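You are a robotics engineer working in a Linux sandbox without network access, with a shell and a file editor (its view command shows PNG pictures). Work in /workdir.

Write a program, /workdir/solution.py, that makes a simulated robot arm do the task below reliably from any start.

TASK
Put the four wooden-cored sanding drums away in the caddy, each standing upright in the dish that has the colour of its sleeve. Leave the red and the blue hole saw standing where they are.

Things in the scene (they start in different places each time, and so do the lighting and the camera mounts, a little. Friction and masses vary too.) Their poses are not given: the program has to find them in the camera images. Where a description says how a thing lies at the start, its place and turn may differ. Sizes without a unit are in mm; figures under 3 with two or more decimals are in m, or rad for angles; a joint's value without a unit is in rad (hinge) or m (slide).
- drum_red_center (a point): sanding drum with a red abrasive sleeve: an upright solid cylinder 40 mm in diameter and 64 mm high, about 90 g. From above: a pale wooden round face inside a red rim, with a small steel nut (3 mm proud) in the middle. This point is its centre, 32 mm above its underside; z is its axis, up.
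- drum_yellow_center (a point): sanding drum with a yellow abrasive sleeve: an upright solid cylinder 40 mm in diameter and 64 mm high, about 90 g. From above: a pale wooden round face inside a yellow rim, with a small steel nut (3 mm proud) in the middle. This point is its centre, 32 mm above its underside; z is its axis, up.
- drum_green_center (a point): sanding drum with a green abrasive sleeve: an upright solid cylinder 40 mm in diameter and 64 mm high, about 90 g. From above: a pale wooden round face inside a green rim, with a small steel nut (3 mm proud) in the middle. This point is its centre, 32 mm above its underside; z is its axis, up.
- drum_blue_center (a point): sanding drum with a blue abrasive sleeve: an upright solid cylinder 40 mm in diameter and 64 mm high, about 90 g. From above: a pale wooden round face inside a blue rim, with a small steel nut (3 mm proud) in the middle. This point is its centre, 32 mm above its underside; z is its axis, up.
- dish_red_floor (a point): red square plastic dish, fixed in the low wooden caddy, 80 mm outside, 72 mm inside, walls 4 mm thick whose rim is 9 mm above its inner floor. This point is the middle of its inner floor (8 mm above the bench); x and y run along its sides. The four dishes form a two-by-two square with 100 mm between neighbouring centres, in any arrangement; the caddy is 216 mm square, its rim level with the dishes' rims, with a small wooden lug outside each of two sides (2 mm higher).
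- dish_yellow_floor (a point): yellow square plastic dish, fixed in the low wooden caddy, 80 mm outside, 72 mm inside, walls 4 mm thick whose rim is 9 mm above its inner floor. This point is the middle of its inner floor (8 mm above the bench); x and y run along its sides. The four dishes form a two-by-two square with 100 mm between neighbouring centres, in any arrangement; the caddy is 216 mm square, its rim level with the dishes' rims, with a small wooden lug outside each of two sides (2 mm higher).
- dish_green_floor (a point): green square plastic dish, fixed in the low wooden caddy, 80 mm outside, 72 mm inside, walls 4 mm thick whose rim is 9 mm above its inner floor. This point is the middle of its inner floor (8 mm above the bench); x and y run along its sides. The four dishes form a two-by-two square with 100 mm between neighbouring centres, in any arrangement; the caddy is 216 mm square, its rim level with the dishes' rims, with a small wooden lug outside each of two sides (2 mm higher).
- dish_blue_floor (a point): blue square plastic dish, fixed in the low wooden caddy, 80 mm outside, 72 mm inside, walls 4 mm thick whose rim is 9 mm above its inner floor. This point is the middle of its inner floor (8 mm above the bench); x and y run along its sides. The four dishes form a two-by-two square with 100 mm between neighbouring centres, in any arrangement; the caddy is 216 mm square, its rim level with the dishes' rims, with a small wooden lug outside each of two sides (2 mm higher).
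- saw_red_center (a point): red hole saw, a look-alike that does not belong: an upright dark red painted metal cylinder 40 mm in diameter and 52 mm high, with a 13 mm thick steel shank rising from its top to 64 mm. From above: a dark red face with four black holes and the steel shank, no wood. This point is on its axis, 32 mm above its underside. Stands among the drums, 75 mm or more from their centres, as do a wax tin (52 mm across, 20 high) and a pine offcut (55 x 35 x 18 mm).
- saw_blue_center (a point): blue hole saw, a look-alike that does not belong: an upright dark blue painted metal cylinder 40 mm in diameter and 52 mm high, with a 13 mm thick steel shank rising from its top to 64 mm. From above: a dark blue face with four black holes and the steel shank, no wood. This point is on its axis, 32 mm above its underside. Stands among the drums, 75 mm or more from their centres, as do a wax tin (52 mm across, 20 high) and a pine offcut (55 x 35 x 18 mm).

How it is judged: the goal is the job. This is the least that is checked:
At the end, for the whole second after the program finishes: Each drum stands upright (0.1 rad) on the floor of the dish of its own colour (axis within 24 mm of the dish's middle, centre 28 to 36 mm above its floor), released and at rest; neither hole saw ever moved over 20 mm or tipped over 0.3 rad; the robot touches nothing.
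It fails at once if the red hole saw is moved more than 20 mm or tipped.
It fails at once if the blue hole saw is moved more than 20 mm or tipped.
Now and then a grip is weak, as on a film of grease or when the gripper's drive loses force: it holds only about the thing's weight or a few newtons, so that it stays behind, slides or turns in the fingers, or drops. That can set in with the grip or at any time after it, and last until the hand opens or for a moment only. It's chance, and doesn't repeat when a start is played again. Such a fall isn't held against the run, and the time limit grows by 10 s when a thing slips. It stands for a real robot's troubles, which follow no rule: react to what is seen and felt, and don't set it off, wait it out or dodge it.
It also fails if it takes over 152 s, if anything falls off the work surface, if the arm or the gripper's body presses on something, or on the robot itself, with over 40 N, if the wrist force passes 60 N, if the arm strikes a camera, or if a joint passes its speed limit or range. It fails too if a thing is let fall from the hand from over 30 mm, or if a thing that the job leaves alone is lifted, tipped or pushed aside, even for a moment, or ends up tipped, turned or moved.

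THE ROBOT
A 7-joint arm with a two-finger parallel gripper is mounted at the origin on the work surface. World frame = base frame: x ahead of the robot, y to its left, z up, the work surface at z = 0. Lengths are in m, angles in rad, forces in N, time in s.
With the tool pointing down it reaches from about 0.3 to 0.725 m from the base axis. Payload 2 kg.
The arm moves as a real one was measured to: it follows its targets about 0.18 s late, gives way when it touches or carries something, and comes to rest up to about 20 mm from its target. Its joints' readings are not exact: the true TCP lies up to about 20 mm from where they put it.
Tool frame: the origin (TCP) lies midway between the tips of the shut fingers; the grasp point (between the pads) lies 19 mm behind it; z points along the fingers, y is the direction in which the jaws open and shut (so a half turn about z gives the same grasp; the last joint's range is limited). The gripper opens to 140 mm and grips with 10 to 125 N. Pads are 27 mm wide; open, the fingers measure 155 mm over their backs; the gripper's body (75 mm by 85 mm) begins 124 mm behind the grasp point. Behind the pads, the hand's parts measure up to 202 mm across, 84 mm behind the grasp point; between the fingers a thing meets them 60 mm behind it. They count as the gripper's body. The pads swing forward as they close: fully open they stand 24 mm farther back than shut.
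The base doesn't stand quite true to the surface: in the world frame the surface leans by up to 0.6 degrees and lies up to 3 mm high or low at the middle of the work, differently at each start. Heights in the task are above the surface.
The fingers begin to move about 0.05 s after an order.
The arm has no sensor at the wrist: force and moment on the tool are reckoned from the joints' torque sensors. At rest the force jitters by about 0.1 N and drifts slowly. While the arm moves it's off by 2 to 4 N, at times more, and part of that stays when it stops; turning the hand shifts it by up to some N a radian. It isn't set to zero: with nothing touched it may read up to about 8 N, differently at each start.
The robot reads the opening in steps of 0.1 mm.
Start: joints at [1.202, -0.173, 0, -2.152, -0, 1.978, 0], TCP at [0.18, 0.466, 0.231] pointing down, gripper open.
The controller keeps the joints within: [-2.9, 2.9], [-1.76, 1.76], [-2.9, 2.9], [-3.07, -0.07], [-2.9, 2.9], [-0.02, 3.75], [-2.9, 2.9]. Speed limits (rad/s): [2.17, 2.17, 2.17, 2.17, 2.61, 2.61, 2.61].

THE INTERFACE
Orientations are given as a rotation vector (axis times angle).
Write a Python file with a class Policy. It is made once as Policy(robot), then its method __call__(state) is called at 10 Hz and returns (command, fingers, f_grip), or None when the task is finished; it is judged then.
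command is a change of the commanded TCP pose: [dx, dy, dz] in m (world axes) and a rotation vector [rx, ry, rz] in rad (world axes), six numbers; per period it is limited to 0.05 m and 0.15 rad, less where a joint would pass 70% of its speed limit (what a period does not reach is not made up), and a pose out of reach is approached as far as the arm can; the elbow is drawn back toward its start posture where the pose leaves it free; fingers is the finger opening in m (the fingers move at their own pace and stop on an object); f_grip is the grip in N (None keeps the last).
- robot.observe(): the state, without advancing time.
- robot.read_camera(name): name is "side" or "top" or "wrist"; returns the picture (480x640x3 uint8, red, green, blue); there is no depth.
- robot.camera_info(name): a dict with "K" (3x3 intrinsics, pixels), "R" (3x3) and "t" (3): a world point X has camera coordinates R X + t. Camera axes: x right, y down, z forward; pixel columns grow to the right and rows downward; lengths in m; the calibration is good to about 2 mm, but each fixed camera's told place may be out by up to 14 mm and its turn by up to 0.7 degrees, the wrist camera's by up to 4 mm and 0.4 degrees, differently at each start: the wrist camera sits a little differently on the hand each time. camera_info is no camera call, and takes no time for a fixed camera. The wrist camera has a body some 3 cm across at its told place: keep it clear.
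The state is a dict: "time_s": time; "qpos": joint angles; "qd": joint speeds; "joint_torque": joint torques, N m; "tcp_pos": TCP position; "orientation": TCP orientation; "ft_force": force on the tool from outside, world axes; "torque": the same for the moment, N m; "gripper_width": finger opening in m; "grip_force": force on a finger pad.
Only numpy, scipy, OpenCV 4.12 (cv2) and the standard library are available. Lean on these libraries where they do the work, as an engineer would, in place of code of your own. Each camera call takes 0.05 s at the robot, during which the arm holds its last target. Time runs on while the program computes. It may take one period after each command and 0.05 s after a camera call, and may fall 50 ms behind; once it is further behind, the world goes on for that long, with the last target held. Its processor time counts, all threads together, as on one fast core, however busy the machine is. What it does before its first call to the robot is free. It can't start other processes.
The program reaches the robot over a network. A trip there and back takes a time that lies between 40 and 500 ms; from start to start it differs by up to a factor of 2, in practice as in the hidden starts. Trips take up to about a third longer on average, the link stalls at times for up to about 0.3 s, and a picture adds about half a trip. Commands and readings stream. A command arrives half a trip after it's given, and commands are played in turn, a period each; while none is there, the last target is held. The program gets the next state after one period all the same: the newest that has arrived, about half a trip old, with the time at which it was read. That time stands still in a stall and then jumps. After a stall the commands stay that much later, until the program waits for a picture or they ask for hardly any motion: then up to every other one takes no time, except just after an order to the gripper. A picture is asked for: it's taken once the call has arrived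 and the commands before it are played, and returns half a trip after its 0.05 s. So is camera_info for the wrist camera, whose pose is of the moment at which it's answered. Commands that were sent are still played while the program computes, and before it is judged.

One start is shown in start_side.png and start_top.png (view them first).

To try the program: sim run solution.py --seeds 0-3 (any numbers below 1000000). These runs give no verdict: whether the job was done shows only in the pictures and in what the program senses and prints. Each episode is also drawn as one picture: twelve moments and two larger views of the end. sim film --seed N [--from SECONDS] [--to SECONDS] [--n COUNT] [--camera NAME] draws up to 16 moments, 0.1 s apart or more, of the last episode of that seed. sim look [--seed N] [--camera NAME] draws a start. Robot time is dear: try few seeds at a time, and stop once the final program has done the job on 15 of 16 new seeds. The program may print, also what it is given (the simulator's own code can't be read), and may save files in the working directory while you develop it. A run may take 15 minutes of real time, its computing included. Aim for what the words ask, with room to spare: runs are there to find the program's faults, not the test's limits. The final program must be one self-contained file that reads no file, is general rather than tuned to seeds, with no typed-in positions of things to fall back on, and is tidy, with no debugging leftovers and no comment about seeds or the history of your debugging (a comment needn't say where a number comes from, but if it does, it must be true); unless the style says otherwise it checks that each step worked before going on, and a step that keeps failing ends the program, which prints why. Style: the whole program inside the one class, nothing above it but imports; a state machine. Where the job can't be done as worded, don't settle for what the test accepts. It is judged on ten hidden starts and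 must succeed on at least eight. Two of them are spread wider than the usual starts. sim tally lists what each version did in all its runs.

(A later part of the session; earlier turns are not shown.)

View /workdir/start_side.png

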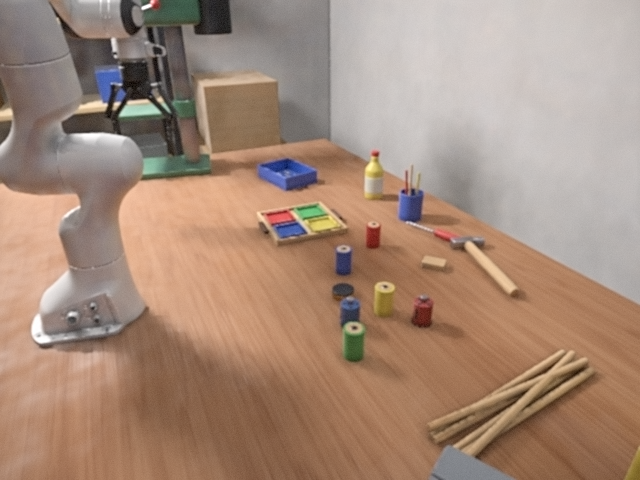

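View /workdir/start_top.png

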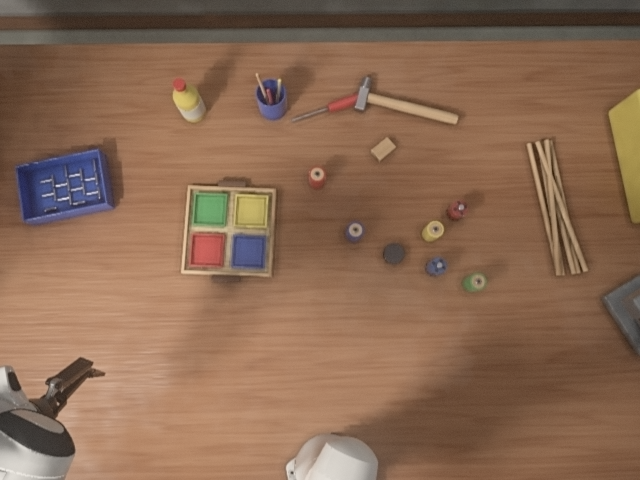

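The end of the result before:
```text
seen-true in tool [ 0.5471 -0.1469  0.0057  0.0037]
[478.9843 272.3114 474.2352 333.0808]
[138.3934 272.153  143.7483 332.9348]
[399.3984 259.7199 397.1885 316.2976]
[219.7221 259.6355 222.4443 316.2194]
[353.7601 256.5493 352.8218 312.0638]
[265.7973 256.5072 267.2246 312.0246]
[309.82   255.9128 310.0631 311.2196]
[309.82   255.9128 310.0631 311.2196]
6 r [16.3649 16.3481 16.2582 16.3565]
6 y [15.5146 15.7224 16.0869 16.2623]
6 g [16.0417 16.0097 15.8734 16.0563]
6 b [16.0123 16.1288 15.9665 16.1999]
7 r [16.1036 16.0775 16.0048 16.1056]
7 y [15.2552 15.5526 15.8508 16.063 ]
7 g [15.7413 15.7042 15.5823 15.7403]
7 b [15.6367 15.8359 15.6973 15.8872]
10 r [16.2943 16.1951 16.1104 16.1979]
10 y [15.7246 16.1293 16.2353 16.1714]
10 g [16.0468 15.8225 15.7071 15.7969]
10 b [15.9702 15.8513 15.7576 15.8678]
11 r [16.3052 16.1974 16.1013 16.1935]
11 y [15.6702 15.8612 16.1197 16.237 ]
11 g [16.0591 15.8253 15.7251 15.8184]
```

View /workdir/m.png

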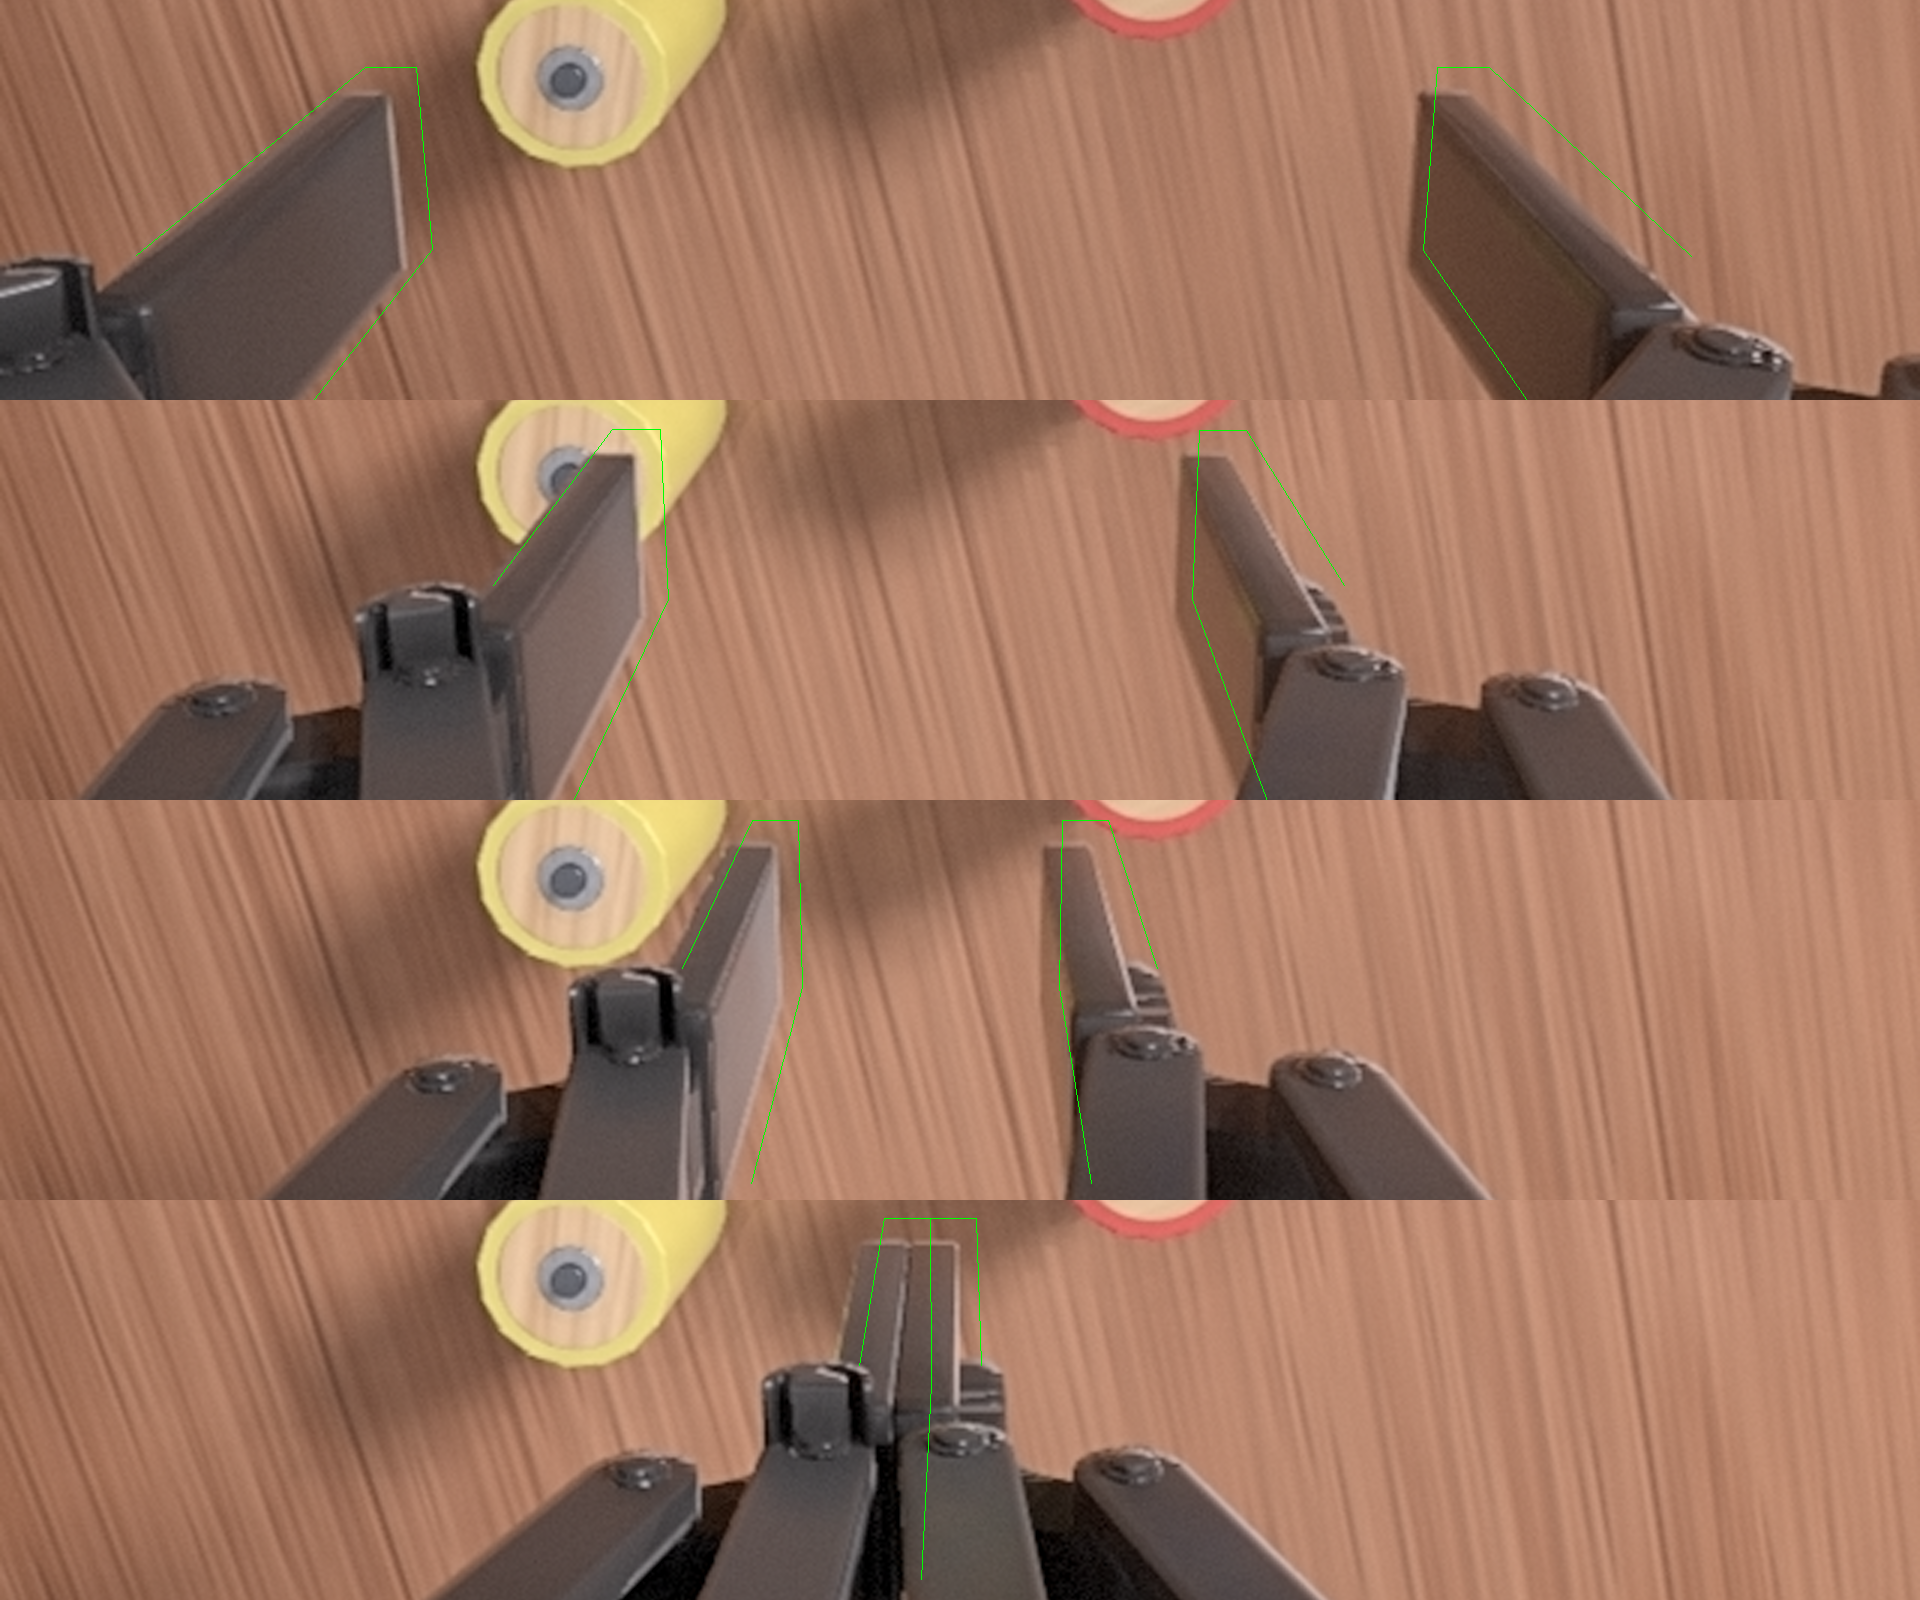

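```bash
cd /workdir; for s in 2 3 4 5 6 7 8 9 10 11 12 13; do sim look --seed $s --camera wrist; done >/dev/null; for s in 7 8 9 10 11 12; do sim look --seed $s --camera top; done; python3 -c "
import cv2,numpy as np
I=[cv2.imread(f'pics/look_{i}.png') for i in range(9,27)]
for i in I:
  h=cv2.cvtColor(i[80:280].astype(np.float32)/255,cv2.COLOR_BGR2HSV).reshape(-1,3); print(np.percentile(h[:,0],[5,50,95]).round(1),np.percentile(h[:,1],[5,50,95]).round(2),np.percentile(h[:,2],[5,50,95]).round(2))
I=[cv2.resize(i,None,fx=.5,fy=.5,interpolation=cv2.INTER_AREA) for i in I]
cv2.imwrite('m.png',np.vstack([np.hstack(I[k:k+6]) for k in (0,6,12)]))"
```

View /workdir/m.png

```text
picture: /workdir/pics/look_21.png
picture: /workdir/pics/look_22.png
picture: /workdir/pics/look_23.png
picture: /workdir/pics/look_24.png
picture: /workdir/pics/look_25.png
picture: /workdir/pics/look_26.png
[22.3 23.3 24.4] [0.38 0.45 0.51] [0.47 0.6  0.73]
[20.7 21.7 23. ] [0.34 0.39 0.44] [0.45 0.53 0.65]
[20.  20.7 21.7] [0.36 0.4  0.44] [0.49 0.58 0.69]
[21.4 22.4 23.4] [0.34 0.4  0.45] [0.51 0.59 0.66]
[21.7 23.1 24. ] [0.32 0.42 0.48] [0.53 0.62 0.71]
[19.5 21.3 23.7] [0.33 0.38 0.46] [0.4  0.52 0.77]
[20.  21.6 23.1] [0.33 0.4  0.44] [0.36 0.55 0.73]
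[21.4 22.4 23.4] [0.36 0.41 0.46] [0.44 0.6  0.72]
[20.3 21.2 22.9] [0.38 0.41 0.44] [0.57 0.64 0.91]
[21.5 22.7 23.7] [0.39 0.46 0.53] [0.47 0.58 0.75]
[20.9 21.8 22.7] [0.37 0.41 0.46] [0.57 0.64 0.7 ]
[20.3 21.5 22.5] [0.35 0.39 0.45] [0.51 0.67 0.72]
[ 21.8  24.  225.8] [0.26 0.38 0.49] [0.49 0.68 0.89]
[ 23.8  25.6 225.2] [0.29 0.4  0.5 ] [0.43 0.6  0.81]
[ 24.   25.7 227.6] [0.21 0.41 0.52] [0.39 0.65 0.86]
[ 22.4  24.2 226.4] [0.3  0.42 0.5 ] [0.42 0.62 0.79]
[ 24.7  26.5 225.7] [0.28 0.44 0.52] [0.45 0.7  0.88]
[ 23.1  24.8 224.4] [0.27 0.42 0.51] [0.38 0.65 0.82]
```

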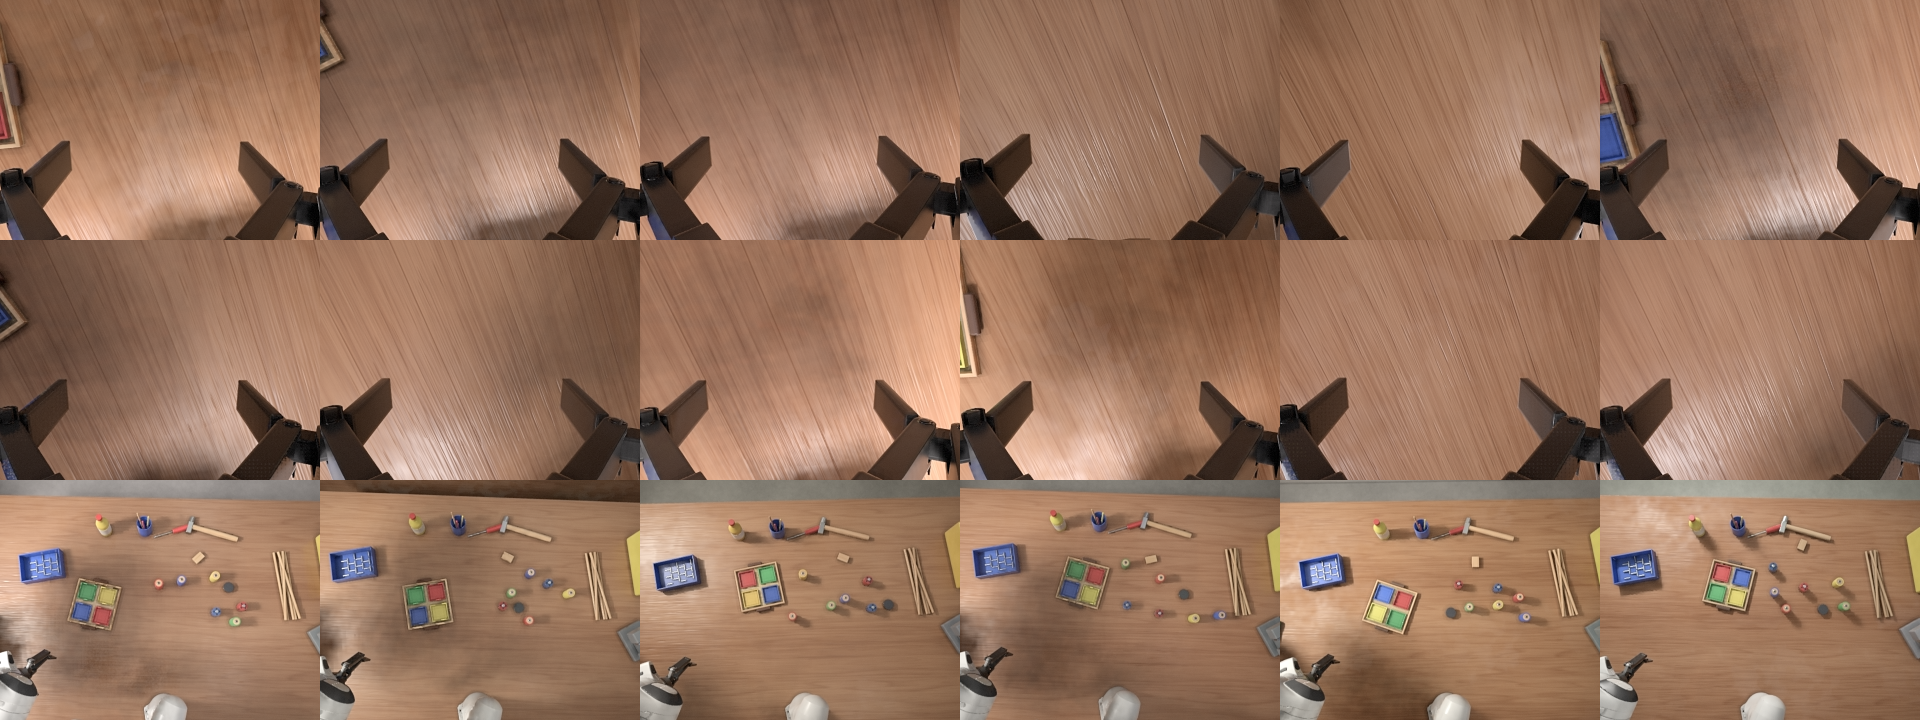

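```bash
cd /workdir; cat > solution.py <<'E'
from types import SimpleNamespace

import cv2
import numpy as np
from scipy.ndimage import map_coordinates
from scipy.optimize import least_squares
from scipy.spatial.transform import Rotation


class Policy:
    """Puts four sanding drums into the dishes of their colours.

    A state machine: each state_* method is a generator that yields one motion command per
    period and returns the name of the next state. Everything is measured with the wrist camera
    from close by, just before it is needed, so that the arm's position error cancels.
    """

    # The things (m).
    DRUM_RADIUS, DRUM_HEIGHT, CORE_RADIUS = 0.020, 0.064, 0.016
    DISH_HALF, DISH_PITCH, DISH_FLOOR, DISH_RIM, CADDY_HALF = 0.040, 0.100, 0.008, 0.017, 0.108
    # Hue ranges (degrees), with the bench's hue shifted to BENCH_HUE.
    BENCH_HUE = 21.0
    HUES = {"red": (-25, 12), "yellow": (43, 62), "green": (62, 170), "blue": (195, 275)}
    WOOD_HUE = (24, 41)

    # The robot and the way it works.
    PERIOD = 0.1
    UP = np.array([0.0, 0.0, 1.0])
    REACH = (0.28, 0.74)
    PAD_HALF = 0.0135
    FULL_OPENING, OPENING, SQUEEZE, GRIP_FORCE = 0.140, 0.068, 0.025, 40.0
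    GRIP_DEPTH = 0.036  # how far the fingertips reach down a drum's side
    SURVEY_RADIUS, SURVEY_HEIGHT, HOVER_HEIGHT, CARRY_HEIGHT = 0.48, 0.32, 0.125, 0.090
    FAST, CARRY_SPEED, SLOW, TOUCH_SPEED, TURN_RATE = 0.40, 0.25, 0.12, 0.022, 1.1
    TOUCH_FORCE, BUMP_FORCE = 5.0, 18.0
    MAX_TRIES = 5

    def __init__(self, robot):
        self.robot = robot
        self.state = None
        self.target_pos = self.target_rot = None  # the pose commanded so far
        self.fingers = self.FULL_OPENING
        self.trip = 0.0
        self.lens = self.mount_pos = self.mount_rot = None
        self.hue_shift = 0.0
        self.caddy = None
        self.things = []
        self.stowed = set()
        self.tries = dict.fromkeys(self.HUES, 0)
        self.colour = None  # the drum being worked on
        self.held = None  # its pose in the tool frame
        self.machine = self.run()

    def __call__(self, state):
        self.state = state
        command = next(self.machine, None)
        return None if command is None else (command, self.fingers, self.GRIP_FORCE)

    def run(self):
        name = "calibrate"
        while name is not None:
            name = yield from getattr(self, "state_" + name)()

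    def say(self, text):
        print(f"{self.state['time_s']:6.1f} s: {text}")

    def give_up(self, why):
        self.say("giving up: " + why)

    # ------------------------------------------------------------------ states

    def state_calibrate(self):
        """Find the network's trip time and where the wrist camera really sits on the hand."""
        self.target_pos, self.target_rot = self.tcp()
        info = self.robot.camera_info("wrist")
        rot = np.array(info["R"]).T
        self.lens = np.array(info["K"])
        self.mount_pos = self.target_rot.inv().apply(-rot @ np.array(info["t"]) - self.target_pos)
        self.mount_rot = self.target_rot.inv().as_matrix() @ rot
        asked = self.robot.observe()["time_s"]
        view = self.look()
        self.trip = np.clip((self.state["time_s"] - asked - 0.05) / 1.5, 0.05, 0.6)
        self.hue_shift = self.BENCH_HUE - np.median(view.hue)
        self.mount_pos = self.mount_pos + self.mount_error(view.rgb)
        yield np.zeros(6)
        return "survey"

    def state_survey(self):
        """Sweep the wrist camera over the part of the bench where the top camera sees colour."""
        bearings = self.coloured_bearings()
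        if len(bearings) == 0:
            return self.give_up("the top camera shows nothing coloured within reach")
        first, last = bearings.max() - 0.2, bearings.min() + 0.15
        stops = np.linspace(first, last, int(np.ceil(abs(first - last) / 0.45)) + 1)
        dishes = {}
        for sweep, radius in ((stops, self.SURVEY_RADIUS), (stops[::-1] + 0.15, self.SURVEY_RADIUS + 0.07)):
            for bearing in sweep:
                goal = radius * self.heading(bearing) + self.SURVEY_HEIGHT * self.UP
                yield from self.move(goal, self.pointing_down(bearing), self.FAST)
                view = self.look()
                self.update_things(view)
                dishes.update({c: d for c, d in self.find_dishes(view).items()
                               if c not in dishes or d.offset < dishes[c].offset})
            missing = [f"{c} dish" for c in self.HUES if c not in dishes]
            missing += [f"{c} drum" for c in self.HUES if self.thing("drum", c) is None]
            if not missing:
                self.caddy = self.caddy_from(dishes)
                return "choose"
        return self.give_up("could not find the " + ", ".join(missing))

    def state_choose(self):
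        """Take the waiting drum nearest to the caddy, which clears the way for the others."""
        waiting = [self.thing("drum", c) for c in self.HUES if c not in self.stowed]
        if not waiting:
            yield from self.move(self.target_pos + 0.03 * self.UP, speed=self.SLOW)
            self.say("all four drums stand in their dishes")
            return None
        self.colour = min(waiting, key=lambda d: self.flat_distance(d.pos, self.caddy.pos)).colour
        return "approach"

    def state_approach(self):
        """Bring the open fingers to just above the drum, correcting from the pictures."""
        self.tries[self.colour] += 1
        if self.tries[self.colour] > self.MAX_TRIES:
            return self.give_up(f"the {self.colour} drum failed {self.MAX_TRIES} times")
        drum = self.thing("drum", self.colour)
        self.fingers = self.OPENING
        rot = self.grasp_rotation(drum)
        yield from self.fly(self.at_height(drum.pos, self.HOVER_HEIGHT), rot)
        for _ in range(5):
            view = self.look()
            self.update_things(view)
            face = self.find_face(view, self.colour)
            if face is None:
                return "search"
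            error = face.pos + 0.014 * face.axis - self.tcp()[0]
            local = self.tcp()[1].inv().apply(error)
            if np.hypot(*local[:2]) < 0.004 and abs(local[2]) < 0.012:
                return "grasp"
            yield from self.move(self.target_pos + error, speed=self.SLOW)
        return "grasp" if np.hypot(*local[:2]) < 0.008 else "retreat"

    def state_grasp(self):
        drum = self.thing("drum", self.colour)
        goal = drum.pos - self.GRIP_DEPTH * drum.axis
        if (yield from self.reach(goal, 0.005, self.bumped())):
            self.say(f"bumped into something at the {self.colour} drum")
            return "retreat"
        yield from self.set_fingers(self.SQUEEZE)
        if not self.holding():
            self.say(f"the grip on the {self.colour} drum failed")
            return "retreat"
        return "lift"

    def state_lift(self):
        """Lift the drum over everything on the bench and see that it came along."""
        yield from self.move(self.target_pos + self.CARRY_HEIGHT * self.UP, speed=self.CARRY_SPEED, stop=self.dropped)
        if self.dropped():
            return "lost"
        self.held = self.find_held(self.look())
        if self.held is None:
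            return "lost"
        return "carry"

    def state_carry(self):
        rot = self.placing_rotation()
        goal = self.at_height(self.dish(self.colour), self.CARRY_HEIGHT) - rot.apply(self.held.foot)
        yield from self.follow(self.route(self.target_pos, goal), rot, self.CARRY_SPEED, self.dropped)
        return "lost" if self.dropped() else "place"

    def state_place(self):
        """Measure drum and dish in one picture, then lower the drum until it touches the floor."""
        view = self.look()
        self.held = self.find_held(view)
        if self.held is None or self.dropped():
            return "lost"
        self.refine_caddy(view)
        rot = self.placing_rotation()
        yield from self.set_down(self.dish(self.colour), rot)
        yield from self.set_fingers(self.OPENING)
        return "check"

    def state_check(self):
        """Rise and see that the drum stands upright in its dish."""
        yield from self.move(self.at_height(self.target_pos, self.HOVER_HEIGHT), speed=self.CARRY_SPEED)
        view = self.look()
        self.update_things(view)
        self.refine_caddy(view)
        face = self.find_face(view, self.colour)
        if face is None:
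            return "search"
        if not self.stands_in_dish(face):
            return "approach"
        self.say(f"the {self.colour} drum stands in its dish")
        self.stowed.add(self.colour)
        return "choose"

    def state_retreat(self):
        yield from self.set_fingers(self.OPENING)
        yield from self.move(self.at_height(self.target_pos, self.HOVER_HEIGHT), speed=self.SLOW)
        return "approach"

    def state_lost(self):
        self.say(f"the {self.colour} drum slipped")
        yield from self.set_fingers(self.OPENING)
        return "search"

    def state_search(self):
        self.fingers = self.FULL_OPENING
        yield from self.move(self.at_height(self.target_pos, 0.22), speed=self.FAST)
        view = self.look()
        self.update_things(view)
        if self.find_face(view, self.colour) is None:
            return self.give_up("not found")
        return "approach"

    # ------------------------------------------------------------------ motion

    def tcp(self):
        return np.array(self.state["tcp_pos"], float), Rotation.from_rotvec(self.state["orientation"])

    def step(self, pos, rot):
        """The command that takes the target to this pose."""
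        command = np.r_[pos - self.target_pos, (rot * self.target_rot.inv()).as_rotvec()]
        self.target_pos, self.target_rot = np.array(pos), rot
        return command

    def follow(self, path, rot, speed, stop=None):
        """Glide along a polyline while turning to rot, and come to rest. True if stop() cut it short."""
        start = self.target_rot
        turn = (rot * start.inv()).as_rotvec()
        along = np.r_[0, np.cumsum(np.linalg.norm(np.diff(path, axis=0), axis=1))]
        duration = max(1.5 * along[-1] / speed, np.sqrt(6 * along[-1] / 1.2),
                       1.5 * np.linalg.norm(turn) / self.TURN_RATE, self.PERIOD)
        for u in np.linspace(0, 1, int(np.ceil(duration / self.PERIOD)) + 1)[1:]:
            if stop and stop():
                break
            share = u * u * (3 - 2 * u)
            pos = [np.interp(share * along[-1], along, path[:, i]) for i in range(3)]
            yield self.step(pos, Rotation.from_rotvec(share * turn) * start)
        yield from self.settle()
        return bool(stop and stop())

    def move(self, goal, rot=None, speed=SLOW, stop=None):
        rot = self.target_rot if rot is None else rot
        return (yield from self.follow(np.array([self.target_pos, goal]), rot, speed, stop))

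    def fly(self, goal, rot):
        """Move the empty hand, never lower than the hover height on the way."""
        if self.target_pos[2] < self.at_height(goal, self.HOVER_HEIGHT - 0.02)[2]:
            yield from self.move(self.at_height(self.target_pos, self.HOVER_HEIGHT))
        yield from self.move(goal, rot, self.FAST)

    def reach(self, goal, tolerance, stop=None):
        """Move the measured TCP to goal, making up for the arm coming to rest off its target."""
        for _ in range(3):
            if (yield from self.move(self.target_pos + goal - self.tcp()[0], stop=stop)):
                return True
            if np.linalg.norm(goal - self.tcp()[0]) < tolerance:
                break
        return False

    def settle(self):
        """Hold the target until the commands have been played and the arm is at rest."""
        start = self.state["time_s"]
        while True:
            yield np.zeros(6)
            waited = self.state["time_s"] - start - self.trip
            if waited > 2.0 or (waited > 0.3 and np.abs(self.state["qd"]).max() < 0.02):
                return

    def set_fingers(self, opening):
        """Order an opening and wait until the fingers have stopped."""
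        self.fingers = opening
        start = self.state["time_s"]
        while True:
            before = self.state
            yield np.zeros(6)
            waited = self.state["time_s"] - start - self.trip
            still = (self.state["time_s"] > before["time_s"]
                     and abs(self.state["gripper_width"] - before["gripper_width"]) < 0.0005)
            arrived = abs(self.state["gripper_width"] - opening) < 0.002
            gripping = opening == self.SQUEEZE and self.state["grip_force"] > 0.5 * self.GRIP_FORCE
            if waited > 1.2 or (still and (arrived or gripping)):
                return

    def set_down(self, floor, rot):
        """Lower the held drum onto a point until the contact is felt. True if it was."""
        goal = floor - rot.apply(self.held.foot)
        above = goal + 0.016 * self.UP
        yield from self.move(self.target_pos + above - self.tcp()[0], rot, self.SLOW, self.bumped())
        if self.flat_distance(self.tcp()[0], above) > 0.005:
            yield from self.reach(above, 0.005, self.bumped())
        free = self.state["ft_force"][2]
        lowest = self.target_pos[2] + goal[2] - self.tcp()[0][2] - 0.018
        while self.target_pos[2] > lowest and not self.dropped():
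            if self.state["ft_force"][2] - free > self.TOUCH_FORCE:
                break
            yield self.step(self.target_pos - self.TOUCH_SPEED * self.PERIOD * self.UP, rot)
        yield self.step(self.target_pos + 0.003 * self.UP, rot)
        yield from self.settle()

    def holding(self):
        return abs(self.state["gripper_width"] - 2 * self.DRUM_RADIUS) < 0.006

    def dropped(self):
        return self.state["gripper_width"] < 2 * self.DRUM_RADIUS - 0.006

    def bumped(self):
        """A test for a force well beyond the present one."""
        free = np.array(self.state["ft_force"])
        return lambda: np.linalg.norm(self.state["ft_force"] - free) > self.BUMP_FORCE

    # ------------------------------------------------------------------ geometry and planning

    @staticmethod
    def heading(angle):
        return np.stack([np.cos(angle), np.sin(angle), np.zeros_like(angle)], -1)

    @staticmethod
    def bearing(vector):
        return np.arctan2(vector[1], vector[0])

    @staticmethod
    def flat_distance(a, b):
        return np.linalg.norm((a - b)[..., :2], axis=-1)

    @staticmethod
    def pointing_down(yaw):
        return Rotation.from_euler("ZX", [yaw, np.pi])

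    @staticmethod
    def turn_onto(a, b):
        """The smallest rotation that takes direction a to direction b."""
        return Rotation.align_vectors([b], [a])[0]

    def bench_level(self):
        return 0.0 if self.caddy is None else self.caddy.pos[2] - self.DISH_RIM

    def at_height(self, pos, height):
        return np.array([pos[0], pos[1], self.bench_level() + height])

    def dish(self, colour):
        """The middle of a dish's floor."""
        centre = self.caddy.pos + Rotation.from_euler("z", self.caddy.yaw).apply(self.caddy.slots[colour])
        return centre - (self.DISH_RIM - self.DISH_FLOOR) * self.UP

    def thing(self, kind, colour):
        return next((t for t in self.things if (t.kind, t.colour) == (kind, colour)), None)

    def obstacles(self):
        return [t for t in self.things if (t.kind, t.colour) != ("drum", self.colour)]

    def stands_in_dish(self, face):
        offset = Rotation.from_euler("z", -self.caddy.yaw).apply(face.pos - self.dish(face.colour))
        return np.abs(offset[:2]).max() < 0.016 and face.tilt < 0.12 and abs(offset[2] - self.DRUM_HEIGHT) < 0.015

    def grasp_rotation(self, drum):
        """The hand's turn that keeps the fingers farthest from the drum's neighbours."""
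        turns = np.linspace(-np.pi / 2, np.pi / 2, 37)
        yaws = self.bearing(drum.pos) + turns
        fingers = drum.pos + self.heading(yaws + np.pi / 2)[:, None] * np.array([-0.055, -0.04, 0.04, 0.055])[:, None]
        room = np.full(len(yaws), 0.045)
        for other in self.obstacles():
            allowance = 0.02 if other.kind == "low" else 0.0
            room = np.minimum(room, self.flat_distance(fingers, other.pos).min(1) - other.radius + allowance)
        return self.pointing_down(yaws[np.argmax(room - 0.004 * np.abs(turns))])

    def placing_rotation(self):
        """The hand's turn over the dish: the drum upright, the last joint well within its range."""
        bearing = self.bearing(self.dish(self.colour))
        turn = self.bearing(self.target_rot.apply([1, 0, 0])) - bearing
        rot = self.pointing_down(bearing + np.clip((turn + np.pi) % (2 * np.pi) - np.pi, -1.2, 1.2))
        if self.held.tilt > 0.06:
            rot = self.turn_onto(rot.apply(self.held.axis), self.UP) * rot
        return rot

    def route(self, start, goal):
        """A smooth curve from start to goal that passes over as few things as it can, saws least of all."""
        side = self.heading(self.bearing(goal - start) + np.pi / 2)
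        bends = np.stack(np.meshgrid(*[np.linspace(-0.24, 0.24, 13)] * 2), -1).reshape(-1, 2, 1, 1)
        u = np.linspace(0, 1, 40)[:, None]
        paths = start + u * (goal - start) + 3 * u * (1 - u) * ((1 - u) * bends[:, 0] + u * bends[:, 1]) * side
        cost = 1 + 1.5 * (self.flat_distance(paths, self.caddy.pos) < 1.3 * self.CADDY_HALF)
        for other in self.obstacles():
            gap = self.flat_distance(paths, other.pos) - other.radius - self.DRUM_RADIUS
            cost = cost + (40 if other.kind == "saw" else 12) * np.clip(1 - gap / 0.05, 0, None) ** 2
        radius = np.linalg.norm(paths[..., :2], axis=-1)
        cost = cost + 100 * ((radius < self.REACH[0] + 0.05) | (radius > self.REACH[1] - 0.04))
        lengths = np.linalg.norm(np.diff(paths, axis=1), axis=-1)
        return paths[np.argmin((cost[:, 1:] * lengths).sum(1))]

    # ------------------------------------------------------------------ pictures

    def look(self):
        """A wrist picture with the camera's pose; the arm must be at rest."""
        rgb = self.robot.read_camera("wrist")
        self.state = self.robot.observe()
        pos, rot = self.tcp()
        view = self.make_view(rgb, self.lens, pos + rot.apply(self.mount_pos), rot.as_matrix() @ self.mount_rot)
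        view.clear = self.clear_of_hand(view)
        return view

    def make_view(self, rgb, lens, pos, rot):
        rgb = rgb.astype(np.float32) / 255
        hue, sat, val = cv2.split(cv2.cvtColor(cv2.GaussianBlur(rgb, (3, 3), 0.6), cv2.COLOR_RGB2HSV))
        hue = (hue + self.hue_shift + 60) % 360 - 60
        return SimpleNamespace(rgb=rgb, hue=hue, sat=sat, val=val, lens=lens, pos=pos, rot=rot)

    @staticmethod
    def project(view, points):
        pixels = (points - view.pos) @ view.rot @ view.lens.T
        return pixels[..., :2] / pixels[..., 2:]

    @staticmethod
    def onto_plane(view, pixels, point, normal=UP):
        """Where the pixels' rays meet a plane."""
        pixels = np.asarray(pixels, float)
        rays = np.concatenate([pixels, np.ones_like(pixels[..., :1])], -1) @ np.linalg.inv(view.lens).T @ view.rot.T
        return view.pos + rays * ((point - view.pos) @ normal / (rays @ normal))[..., None]

    @staticmethod
    def sample(image, pixels):
        if image.ndim == 3:
            return np.stack([Policy.sample(image[..., i], pixels) for i in range(3)], -1)
        return map_coordinates(image, [pixels[..., 1], pixels[..., 0]], output=np.float32, order=1)

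    @staticmethod
    def blobs(mask, least_area, opening=3):
        mask = cv2.morphologyEx(mask.astype(np.uint8), cv2.MORPH_OPEN, np.ones((opening, opening), np.uint8))
        contours = cv2.findContours(mask, cv2.RETR_CCOMP, cv2.CHAIN_APPROX_NONE)[0]
        return [c[:, 0] for c in contours if -cv2.contourArea(c, oriented=True) >= least_area]

    def colour_mask(self, view, colour):
        low, high = self.HUES[colour]
        return (view.hue > low) & (view.hue < high) & (view.sat > 0.18) & (view.val > 0.12)

    def pad_setback(self, opening):
        """How far the fingertips stand behind the TCP: they swing on an arc."""
        return 0.024 * (opening / self.FULL_OPENING) ** 2.3

    def clear_of_hand(self, view):
        """The pixels that are neither at the picture's border nor behind a finger."""
        pos, rot = self.tcp()
        half, tip = self.state["gripper_width"] / 2, -self.pad_setback(self.state["gripper_width"])
        sections = [(0.0155, half - 0.002, half + 0.010, tip + 0.002), (0.0155, half - 0.002, half + 0.016, tip - 0.050),
                    (0.022, half - 0.002, half + 0.045, tip - 0.062), (0.024, 0.6 * half - 0.004, half + 0.06, tip - 0.105)]
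        clear = np.zeros(view.hue.shape, np.uint8)
        clear[3:-3, 3:-3] = 1
        for side in (-1, 1):
            for pair in zip(sections, sections[1:]):
                corners = [(x, side * y, z) for w, *ys, z in pair for x in (-w, w) for y in ys]
                cv2.fillConvexPoly(clear, cv2.convexHull(np.int32(self.project(view, pos + rot.apply(corners)))), 0)
        return clear > 0

    def mount_error(self, rgb):
        """The shift of the wrist camera that lays the open fingertips' outline on the picture."""
        half, tip, pad = self.FULL_OPENING / 2, -self.pad_setback(self.FULL_OPENING), self.PAD_HALF
        camera = SimpleNamespace(lens=self.lens, pos=self.mount_pos, rot=self.mount_rot)
        points, outward = [], []
        for side in (-1, 1):
            corners = np.array([(-pad, half + 0.006, tip), (-pad, half, tip), (pad, half, tip), (pad, half, tip - 0.03)])
            corners[:, 1] *= side
            for a, b in zip(corners, corners[1:]):
                du, dv = self.project(camera, b) - self.project(camera, a)
                points += list(np.linspace(a, b, 10)[1:-1])
                outward += [side * np.array([dv, -du]) / np.hypot(du, dv)] * 8
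        points, outward = np.array(points), 1.5 * np.array(outward)
        light = np.log(cv2.GaussianBlur(rgb[..., 0], (0, 0), 1.0) + 0.05)
        best = np.zeros(3)
        for span, count in ((0.008, 17), (0.001, 9)):
            shifts = best + np.stack(np.meshgrid(*[np.linspace(-span, span, count)] * 3), -1).reshape(-1, 3)
            pixels = self.project(camera, points - shifts[:, None])
            contrast = np.minimum(self.sample(light, pixels + outward) - self.sample(light, pixels - outward), 0.8).mean(1)
            best = shifts[np.argmax(contrast)]
        return best if contrast.max() > 0.2 else np.zeros(3)

    def coloured_bearings(self):
        """The bearings, from the robot's base, of what the top camera sees in colour within reach."""
        info = self.robot.camera_info("top")
        rot = np.array(info["R"]).T
        view = self.make_view(self.robot.read_camera("top"), np.array(info["K"]), -rot @ np.array(info["t"]), rot)
        view.hue += self.BENCH_HUE - np.median(view.hue)
        coloured = (np.abs(view.hue - self.BENCH_HUE) > 8) & (view.sat > 0.28) & (view.val > 0.25)
        bearings = []
        for outline in self.blobs(coloured, 12, 2):
            points = self.onto_plane(view, outline, 0.04 * self.UP)
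            if self.REACH[0] < np.hypot(*points.mean(0)[:2]) < self.REACH[1]:
                bearings += list(self.bearing(points.T))
        bearings = np.array(bearings)
        return bearings[np.abs(bearings - self.bearing(self.target_pos)) > 0.25]

    # ------------------------------------------------------------------ drums, saws and other things

    def steel_spots(self, view):
        """The centres of the small grey patches: drums' nuts and saws' shanks."""
        return [outline.mean(0) for outline in self.blobs(view.sat < 0.17, 20, 4) if len(outline) < 220]

    def ring(self, view, centre, axis, radii):
        """Pixels of circles about an axis, as [direction, radius, (u, v)]."""
        spokes = self.turn_onto(self.UP, axis).apply(self.heading(np.linspace(0, 2 * np.pi, 48, endpoint=False)))
        return self.project(view, centre + spokes[:, None] * np.asarray(radii)[:, None])

    def shares(self, view, pixels):
        """For wood and each colour, which of the pixels show it."""
        hue, sat = (map_coordinates(a, [pixels[..., 1], pixels[..., 0]], order=0) for a in (view.hue, view.sat))
        return {name: (hue > low) & (hue < high) & (sat > 0.15) for name, (low, high) in {**self.HUES, "wood": self.WOOD_HUE}.items()}

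    def fit_face(self, view, centre, axis):
        """The pose of a drum's top face, a wooden disc in a coloured rim, from a guess; or None."""
        radii = np.arange(0.0090, 0.0235, 0.0001)
        seen = self.shares(view, self.ring(view, centre, axis, radii))
        colour = max(self.HUES, key=lambda c: seen[c][:, 60:].mean())
        if seen["wood"][:, :20].mean() < 0.5 or seen[colour].any(1).mean() < 0.5:
            return None
        pose = np.r_[centre, 0, 0]
        frame = self.turn_onto(self.UP, axis)

        def normal(pose):
            return frame.apply([pose[3], pose[4], 1]) / np.linalg.norm([pose[3], pose[4], 1])

        def misfit(pose):
            gaps = np.linalg.norm(self.onto_plane(view, edge, pose[:3], normal(pose)) - pose[:3], axis=1) - self.CORE_RADIUS
            return np.r_[gaps, 0.0006 * pose[3:]]

        for first in (True, False):
            pixels = self.ring(view, pose[:3], normal(pose), radii)
            seen = self.shares(view, pixels)
            rays = np.flatnonzero(seen[colour][:, 20:].any(1) & (seen["wood"][:, :40].mean(1) > 0.4))
            if len(rays) < 22:
                return None
            index = 20 + seen[colour][rays, 20:].argmax(1)
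            if not first:
                rgb = self.sample(view.rgb, pixels[rays])
                wood, rim = np.median(rgb[:, 35:50], (0, 1)), np.median(rgb[:, 85:95], (0, 1))
                rimness = (rgb - wood) @ (rim - wood) / np.sum((rim - wood) ** 2)
                index = 55 + (rimness[:, 55:] > 0.5).argmax(1)
            edge = pixels[rays, index]
            fit = least_squares(misfit, pose, loss="cauchy", f_scale=0.0004, x_scale=[0.001, 0.001, 0.005, 0.1, 0.1], max_nfev=15)
            pose = fit.x
        if np.sum(np.abs(fit.fun[:-2]) < 0.0005) < 20:
            return None
        return SimpleNamespace(kind="drum", colour=colour, pos=pose[:3], axis=normal(pose), radius=self.DRUM_RADIUS,
                               tilt=np.arccos(min(normal(pose) @ axis, 1.0)))

    def standing_things(self, view):
        """The standing drums and the saws in a picture, by the centres of their tops."""
        if not hasattr(view, "standing"):
            view.standing = []
            for spot in self.steel_spots(view):
                top = self.onto_plane(view, spot, self.at_height(view.pos, self.DRUM_HEIGHT))
                if not self.sample(view.clear.view(np.uint8), spot[None])[0]:
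                    continue
                face = self.fit_face(view, top, self.UP)
                if face is not None:
                    view.standing.append(face)
                    continue
                seen = self.shares(view, self.ring(view, top - 0.012 * self.UP, self.UP, [0.012, 0.015, 0.018]))
                for colour in ("red", "blue"):
                    if seen[colour].mean() > 0.45 and seen["wood"].mean() < 0.1:
                        view.standing.append(SimpleNamespace(kind="saw", colour=colour, pos=top, radius=self.DRUM_RADIUS))
        return view.standing

    def low_things(self, view):
        """Small things that stand out from the bench and are neither drums nor saws."""
        odd = (np.abs(view.hue - self.BENCH_HUE) > 5) & view.clear
        found = []
        for outline in self.blobs(odd, 300, 5):
            points = self.onto_plane(view, outline, self.at_height(view.pos, 0.02))
            centre, radius = cv2.minEnclosingCircle(np.float32(points[:, :2]))
            plain = ~np.any([self.colour_mask(view, c)[outline[:, 1], outline[:, 0]] for c in ("red", "green")], 0)
            if 0.018 < radius < 0.045 and plain.mean() > 0.7:
                found.append(SimpleNamespace(kind="low", colour=None, pos=self.at_height(centre, 0.02), radius=radius))
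        return found

    def update_things(self, view):
        """Enter a picture's things in the map; of two sightings the one from nearer counts."""
        for new in self.standing_things(view) + self.low_things(view):
            new.range = np.linalg.norm(new.pos - view.pos) + self.flat_distance(new.pos, view.pos)
            if new.kind == "low":
                if any(t.kind != "low" and self.flat_distance(t.pos, new.pos) < 0.045 for t in self.things):
                    continue
                old = next((t for t in self.things if t.kind == "low" and self.flat_distance(t.pos, new.pos) < 0.04), None)
            else:
                old = self.thing(new.kind, new.colour)
            if old is None or new.range < old.range or (new.kind, new.colour) == ("drum", self.colour):
                self.things = [t for t in self.things if t is not old] + [new]

    def find_face(self, view, colour):
        return next((t for t in self.standing_things(view) if (t.kind, t.colour) == ("drum", colour)), None)

    def find_held(self, view):
        """The pose, in the tool frame, of the drum between the fingers; or None."""
        pos, rot = self.tcp()
        expected = pos + rot.apply([0, 0, -self.GRIP_DEPTH])
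        axis = rot.apply([0, 0, -1])
        for spot in self.steel_spots(view):
            guess = self.onto_plane(view, spot, expected, axis)
            face = self.fit_face(view, guess, axis) if np.linalg.norm(guess - expected) < 0.03 else None
            if face is not None and face.colour == self.colour:
                top, up = rot.inv().apply([face.pos - pos, face.axis])
                up = np.array([up[0], 0, up[2]]) / np.hypot(up[0], up[2])  # the pads let it turn about y only
                tilt = abs(np.arcsin(up[0]))
                if tilt < 0.06:
                    up = np.array([0.0, 0.0, -1.0])
                return SimpleNamespace(top=top, axis=up, tilt=tilt, foot=top - self.DRUM_HEIGHT * up)
        return None

    # ------------------------------------------------------------------ the caddy

    def find_dishes(self, view):
        """The dishes that a picture shows whole: coloured squares of the right size."""
        dishes = {}
        for colour in self.HUES:
            for outline in self.blobs(self.colour_mask(view, colour), 1500, 5):
                points = np.float32(self.onto_plane(view, outline, self.DISH_RIM * self.UP)[:, :2])
                centre, sides, _ = cv2.minAreaRect(points)
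                whole = view.clear[outline[:, 1], outline[:, 0]].mean() > 0.95
                if whole and 0.070 < min(sides) and max(sides) < 0.095 and cv2.contourArea(points) > 0.85 * np.prod(sides):
                    pos = np.r_[centre, self.DISH_RIM]
                    dishes[colour] = SimpleNamespace(pos=pos, offset=self.flat_distance(pos, view.pos), view=view)
        return dishes

    def caddy_from(self, dishes):
        """The caddy's pose, and each dish's place in it, from the four dishes."""
        centre = np.mean([d.pos for d in dishes.values()], 0)
        yaw = np.angle(-sum(np.exp(4j * self.bearing(d.pos - centre)) for d in dishes.values())) / 4
        slots = {c: np.sign(Rotation.from_euler("z", -yaw).apply(d.pos - centre)) * [1, 1, 0] * self.DISH_PITCH / 2
                 for c, d in dishes.items()}
        self.caddy = SimpleNamespace(pos=centre, yaw=yaw, slots=slots)
        self.refine_caddy(min(dishes.values(), key=lambda d: d.offset).view)
        return self.caddy

    def refine_caddy(self, view):
        """Fit the caddy's pose to the outer edges of the dishes' rims. True if enough of them were seen."""
        offsets = np.arange(-0.02, 0.016, 0.0005)
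        marks, normals, edges = [], [], []
        turn = Rotation.from_euler("z", self.caddy.yaw)
        for colour, slot in self.caddy.slots.items():
            mask = self.colour_mask(view, colour).view(np.uint8)
            for normal in self.heading(np.arange(4) * np.pi / 2):
                local = slot + self.DISH_HALF * normal + np.linspace(-0.028, 0.028, 9)[:, None] * np.cross(self.UP, normal)
                points, outward = self.caddy.pos + turn.apply(local), turn.apply(normal)
                if (view.pos - points[0]) @ outward > 0.03:  # the wall below this edge is in sight and hides it
                    continue
                pixels = self.project(view, points[:, None] + offsets[:, None] * outward)
                inside, clear = self.sample(mask, pixels) > 0.5, self.sample(view.clear.view(np.uint8), pixels) > 0.5
                for mark, ray, ray_inside, ray_clear in zip(local, pixels, inside, clear):
                    last = len(offsets) - 1 - ray_inside[::-1].argmax()
                    if 4 <= last < len(offsets) - 4 and ray_clear[last - 4:last + 5].all():
                        marks.append(mark)
                        normals.append(normal)
                        edges.append(ray[last:last + 2].mean(0))
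        if len(edges) < 20:
            return False
        start = np.r_[self.caddy.pos, self.caddy.yaw]

        def misfit(pose):
            seen = Rotation.from_euler("z", -pose[3]).apply(self.onto_plane(view, edges, pose[:3]) - pose[:3])
            return np.r_[np.sum((seen - marks) * normals, 1), (pose - start) * [0.02, 0.02, 0.05, 0.005]]

        fit = least_squares(misfit, start, loss="soft_l1", f_scale=0.0005, x_scale=[1, 1, 3, 10])
        fit = least_squares(misfit, fit.x, loss="cauchy", f_scale=0.001, x_scale=[1, 1, 3, 10])
        if np.sum(np.abs(fit.fun[:-4]) < 0.002) < max(18, 0.5 * len(edges)):
            return False
        self.caddy.pos, self.caddy.yaw = fit.x[:3], fit.x[3]
        return True
E
cat > harness.txt <<'E'


import pickle, time, os
np.set_printoptions(precision=4, suppress=True, linewidth=200)
Base = Policy
class Policy(Base):
    def __init__(s, robot):
        super().__init__(robot); s.log=[]; s.shots=[]; s.name=None
    def __call__(s, st):
        try: out = super().__call__(st)
        except Exception:
            s.dump(); raise
        s.log.append((s.name, st, s.target_pos.copy(), s.fingers))
        if out is None or (st['time_s']>148 and len(s.log)%20==0): s.dump()
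        return out
    def dump(s):
        if not hasattr(s,'fn'): s.fn=f'data/run_{time.time():.2f}.pkl'; print(s.fn)
        pickle.dump((s.log, s.shots), open(s.fn,'wb'))
    def run(s):
        name='calibrate'
        while name is not None:
            s.name=name
            if VERBOSE: print(f"  [{s.state['time_s']:.1f}] {name}", s.colour, s.tcp()[0], 'w %.4f f %.1f'%(s.state['gripper_width'], s.state['grip_force']))
            name = yield from getattr(s,'state_'+name)()
    def look(s):
        v=super().look()
        import copy
        s.shots.append(dict(name=s.name, rgb=np.uint8(v.rgb*255+.5), attrs=copy.deepcopy({k:getattr(s,k) for k in 'state lens mount_pos mount_rot hue_shift caddy things colour held stowed target_pos target_rot'.split()})))
        return v
    def mount_error(s, rgb):
        e=super().mount_error(rgb); print('mount err', e, 'trip %.2f'%s.trip, 'hue %.1f'%s.hue_shift); return e
    def find_held(s, v):
        h=super().find_held(v)
        if VERBOSE or h is None: print('    held', h and (h.top, round(float(h.tilt),3)))
        return h
    def refine_caddy(s, v):
        a=s.caddy.pos.copy(); r=super().refine_caddy(v)
        if VERBOSE or not r: print('    caddy', r, s.caddy.pos, s.caddy.pos-a)
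        return r
    def stands_in_dish(s, f):
        r=super().stands_in_dish(f); print('    in dish', r, f.pos-s.dish(f.colour), 'tilt %.3f'%f.tilt); return r
    def find_face(s, v, c):
        f=super().find_face(v,c)
        if VERBOSE: print('    face', f and (f.pos, f.pos-s.tcp()[0], round(float(f.tilt),3)))
        return f
    def state_choose(s):
        if VERBOSE and not s.stowed:
            for t in s.things: print('    ', t.kind, t.colour, t.pos, '%.3f'%t.radius)
        return (yield from super().state_choose())
E
mk(){ (cat solution.py; echo; echo "VERBOSE=$1"; cat harness.txt) > dev.py; }; mk 1; sim run dev.py --seeds 1
```

```text
seed 1: ran (75.54 s, 0.59 s of it while the program computed)
  peaks (forces smoothed over 0.04 s; joint_speed as a share of its limit): {'wrist_N': 4.45, 'joint_speed': 0.52}
  printed:
      [0.0] calibrate None [0.1799 0.4655 0.2295] w 0.1400 f 0.0
    mount err [-0.0023 -0.003   0.004 ] trip 0.13 hue 1.9
      [0.5] survey None [0.1799 0.4655 0.2295] w 0.1400 f 0.0
        caddy True [0.5305 0.26   0.0301] [-0.0071 -0.0119  0.0131]
      [15.2] choose None [ 0.4028 -0.2608  0.317 ] w 0.1400 f 0.0
         low None [0.6363 0.5287 0.02  ] 0.029
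         low None [0.8052 0.2422 0.02  ] 0.021
         low None [0.653  0.3115 0.02  ] 0.034
         low None [ 0.6065 -0.0064  0.02  ] 0.021
         drum blue [ 0.6071 -0.0293  0.056 ] 0.020
         drum red [ 0.5534 -0.1533  0.0637] 0.020
         drum green [ 0.535  -0.0487  0.0554] 0.020
         drum yellow [ 0.4295 -0.1579  0.0499] 0.020
         low None [ 0.7575 -0.1468  0.02  ] 0.032
         saw blue [ 0.5308 -0.4713  0.064 ] 0.020
         saw red [ 0.4241 -0.3655  0.064 ] 0.020
         low None [ 0.6204 -0.3584  0.02  ] 0.026
      [15.2] approach blue [ 0.4028 -0.2608  0.317 ] w 0.1400 f 0.0
        face (array([ 0.6017, -0.0233,  0.061 ]), array([ 0.0027,  0.0016, -0.0755]), 0.038)
        face (array([ 0.6004, -0.0219,  0.0624]), array([-0.0047,  0.0021, -0.0124]), 0.024)
        face (array([ 0.6005, -0.0219,  0.0624]), array([-0.004 ,  0.0007, -0.0117]), 0.024)
        face (array([ 0.6005, -0.0217,  0.0621]), array([-0.    ,  0.0008, -0.014 ]), 0.027)
      [22.6] grasp blue [ 0.6006 -0.0225  0.0761] w 0.0680 f 0.0
      [25.0] lift blue [ 0.5988 -0.0227  0.0293] w 0.0386 f 39.7
        held (array([ 0.0068, -0.0001, -0.0279]), 0.095)
      [26.4] carry blue [ 0.6096 -0.0244  0.1149] w 0.0386 f 39.8
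      [29.8] place blue [0.5546 0.318  0.1355] w 0.0386 f 39.7
        held (array([ 0.0067, -0.0001, -0.0287]), 0.038)
        caddy True [0.5326 0.2706 0.0242] [ 0.0021  0.0106 -0.0059]
      [34.9] check blue [0.5601 0.3286 0.0379] w 0.0680 f 0.0
        caddy True [0.5327 0.271  0.026 ] [0.0001 0.0004 0.0018]
        face (array([0.5643, 0.3292, 0.0704]), array([-0.0027, -0.0028, -0.0605]), 0.033)
        in dish True [ 0.0005 -0.0053  0.0535] tilt 0.033
      36.4 s: the blue drum stands in its dish
      [36.4] choose blue [0.567  0.332  0.1309] w 0.0680 f 0.0
      [36.4] approach green [0.567  0.332  0.1309] w 0.0680 f 0.0
        face (array([ 0.5317, -0.0438,  0.0614]), array([ 0.0038, -0.002 , -0.0687]), 0.03)
        face (array([ 0.5311, -0.0423,  0.0622]), array([ 0.0035,  0.0014, -0.0156]), 0.018)
      [43.5] grasp green [ 0.5276 -0.0437  0.0778] w 0.0680 f 0.0
      [45.2] lift green [ 0.5317 -0.0434  0.0268] w 0.0386 f 39.6
        held (array([ 0.0005,  0.0015, -0.0323]), 0.109)
      [46.6] carry green [ 0.5395 -0.0422  0.1143] w 0.0386 f 39.6
      [51.6] place green [0.4654 0.3043 0.1256] w 0.0386 f 39.6
        held (array([ 0.0008,  0.0015, -0.0309]), 0.2)
        caddy True [0.5297 0.2736 0.0266] [-0.003   0.0026  0.0007]
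      [56.9] check green [0.462  0.3099 0.0364] w 0.0680 f 0.0
        caddy True [0.5305 0.2725 0.0292] [ 0.0008 -0.0011  0.0026]
        face (array([0.4605, 0.3086, 0.0678]), array([-0.0097, -0.0052, -0.0647]), 0.042)
        in dish False [-0.0065  0.005   0.0476] tilt 0.042
      [58.4] approach green [0.4702 0.3138 0.1325] w 0.0680 f 0.0
        face (array([0.462 , 0.3138, 0.0688]), array([ 0.0036,  0.0023, -0.0649]), 0.028)
        face (array([0.4605, 0.3142, 0.0708]), array([ 0.0022,  0.0034, -0.014 ]), 0.013)
      [62.0] grasp green [0.4583 0.3108 0.0849] w 0.0680 f 0.0
      [63.7] lift green [0.4612 0.3146 0.0357] w 0.0386 f 39.6
        held (array([ 0.0029,  0.0002, -0.0257]), 0.333)
      [65.2] carry green [0.4681 0.3174 0.123 ] w 0.0386 f 39.6
      [66.5] place green [0.4573 0.3011 0.1362] w 0.0386 f 39.6
        held (array([ 0.0019, -0.0001, -0.0293]), 0.158)
        caddy True [0.5295 0.28   0.0409] [-0.0011  0.0075  0.0117]
      [71.0] check green [0.4563 0.3036 0.0535] w 0.0680 f 0.0
        caddy True [0.5314 0.2739 0.0272] [ 0.0019 -0.0061 -0.0137]
        face None
      [72.5] search green [0.4632 0.3076 0.1471] w 0.0680 f 0.0
        face None
      74.1 s: giving up: not found
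    data/run_1799219738.78.pkl
seed 1 drawn, picture: /workdir/pics/film_2_1.png
1 run
```

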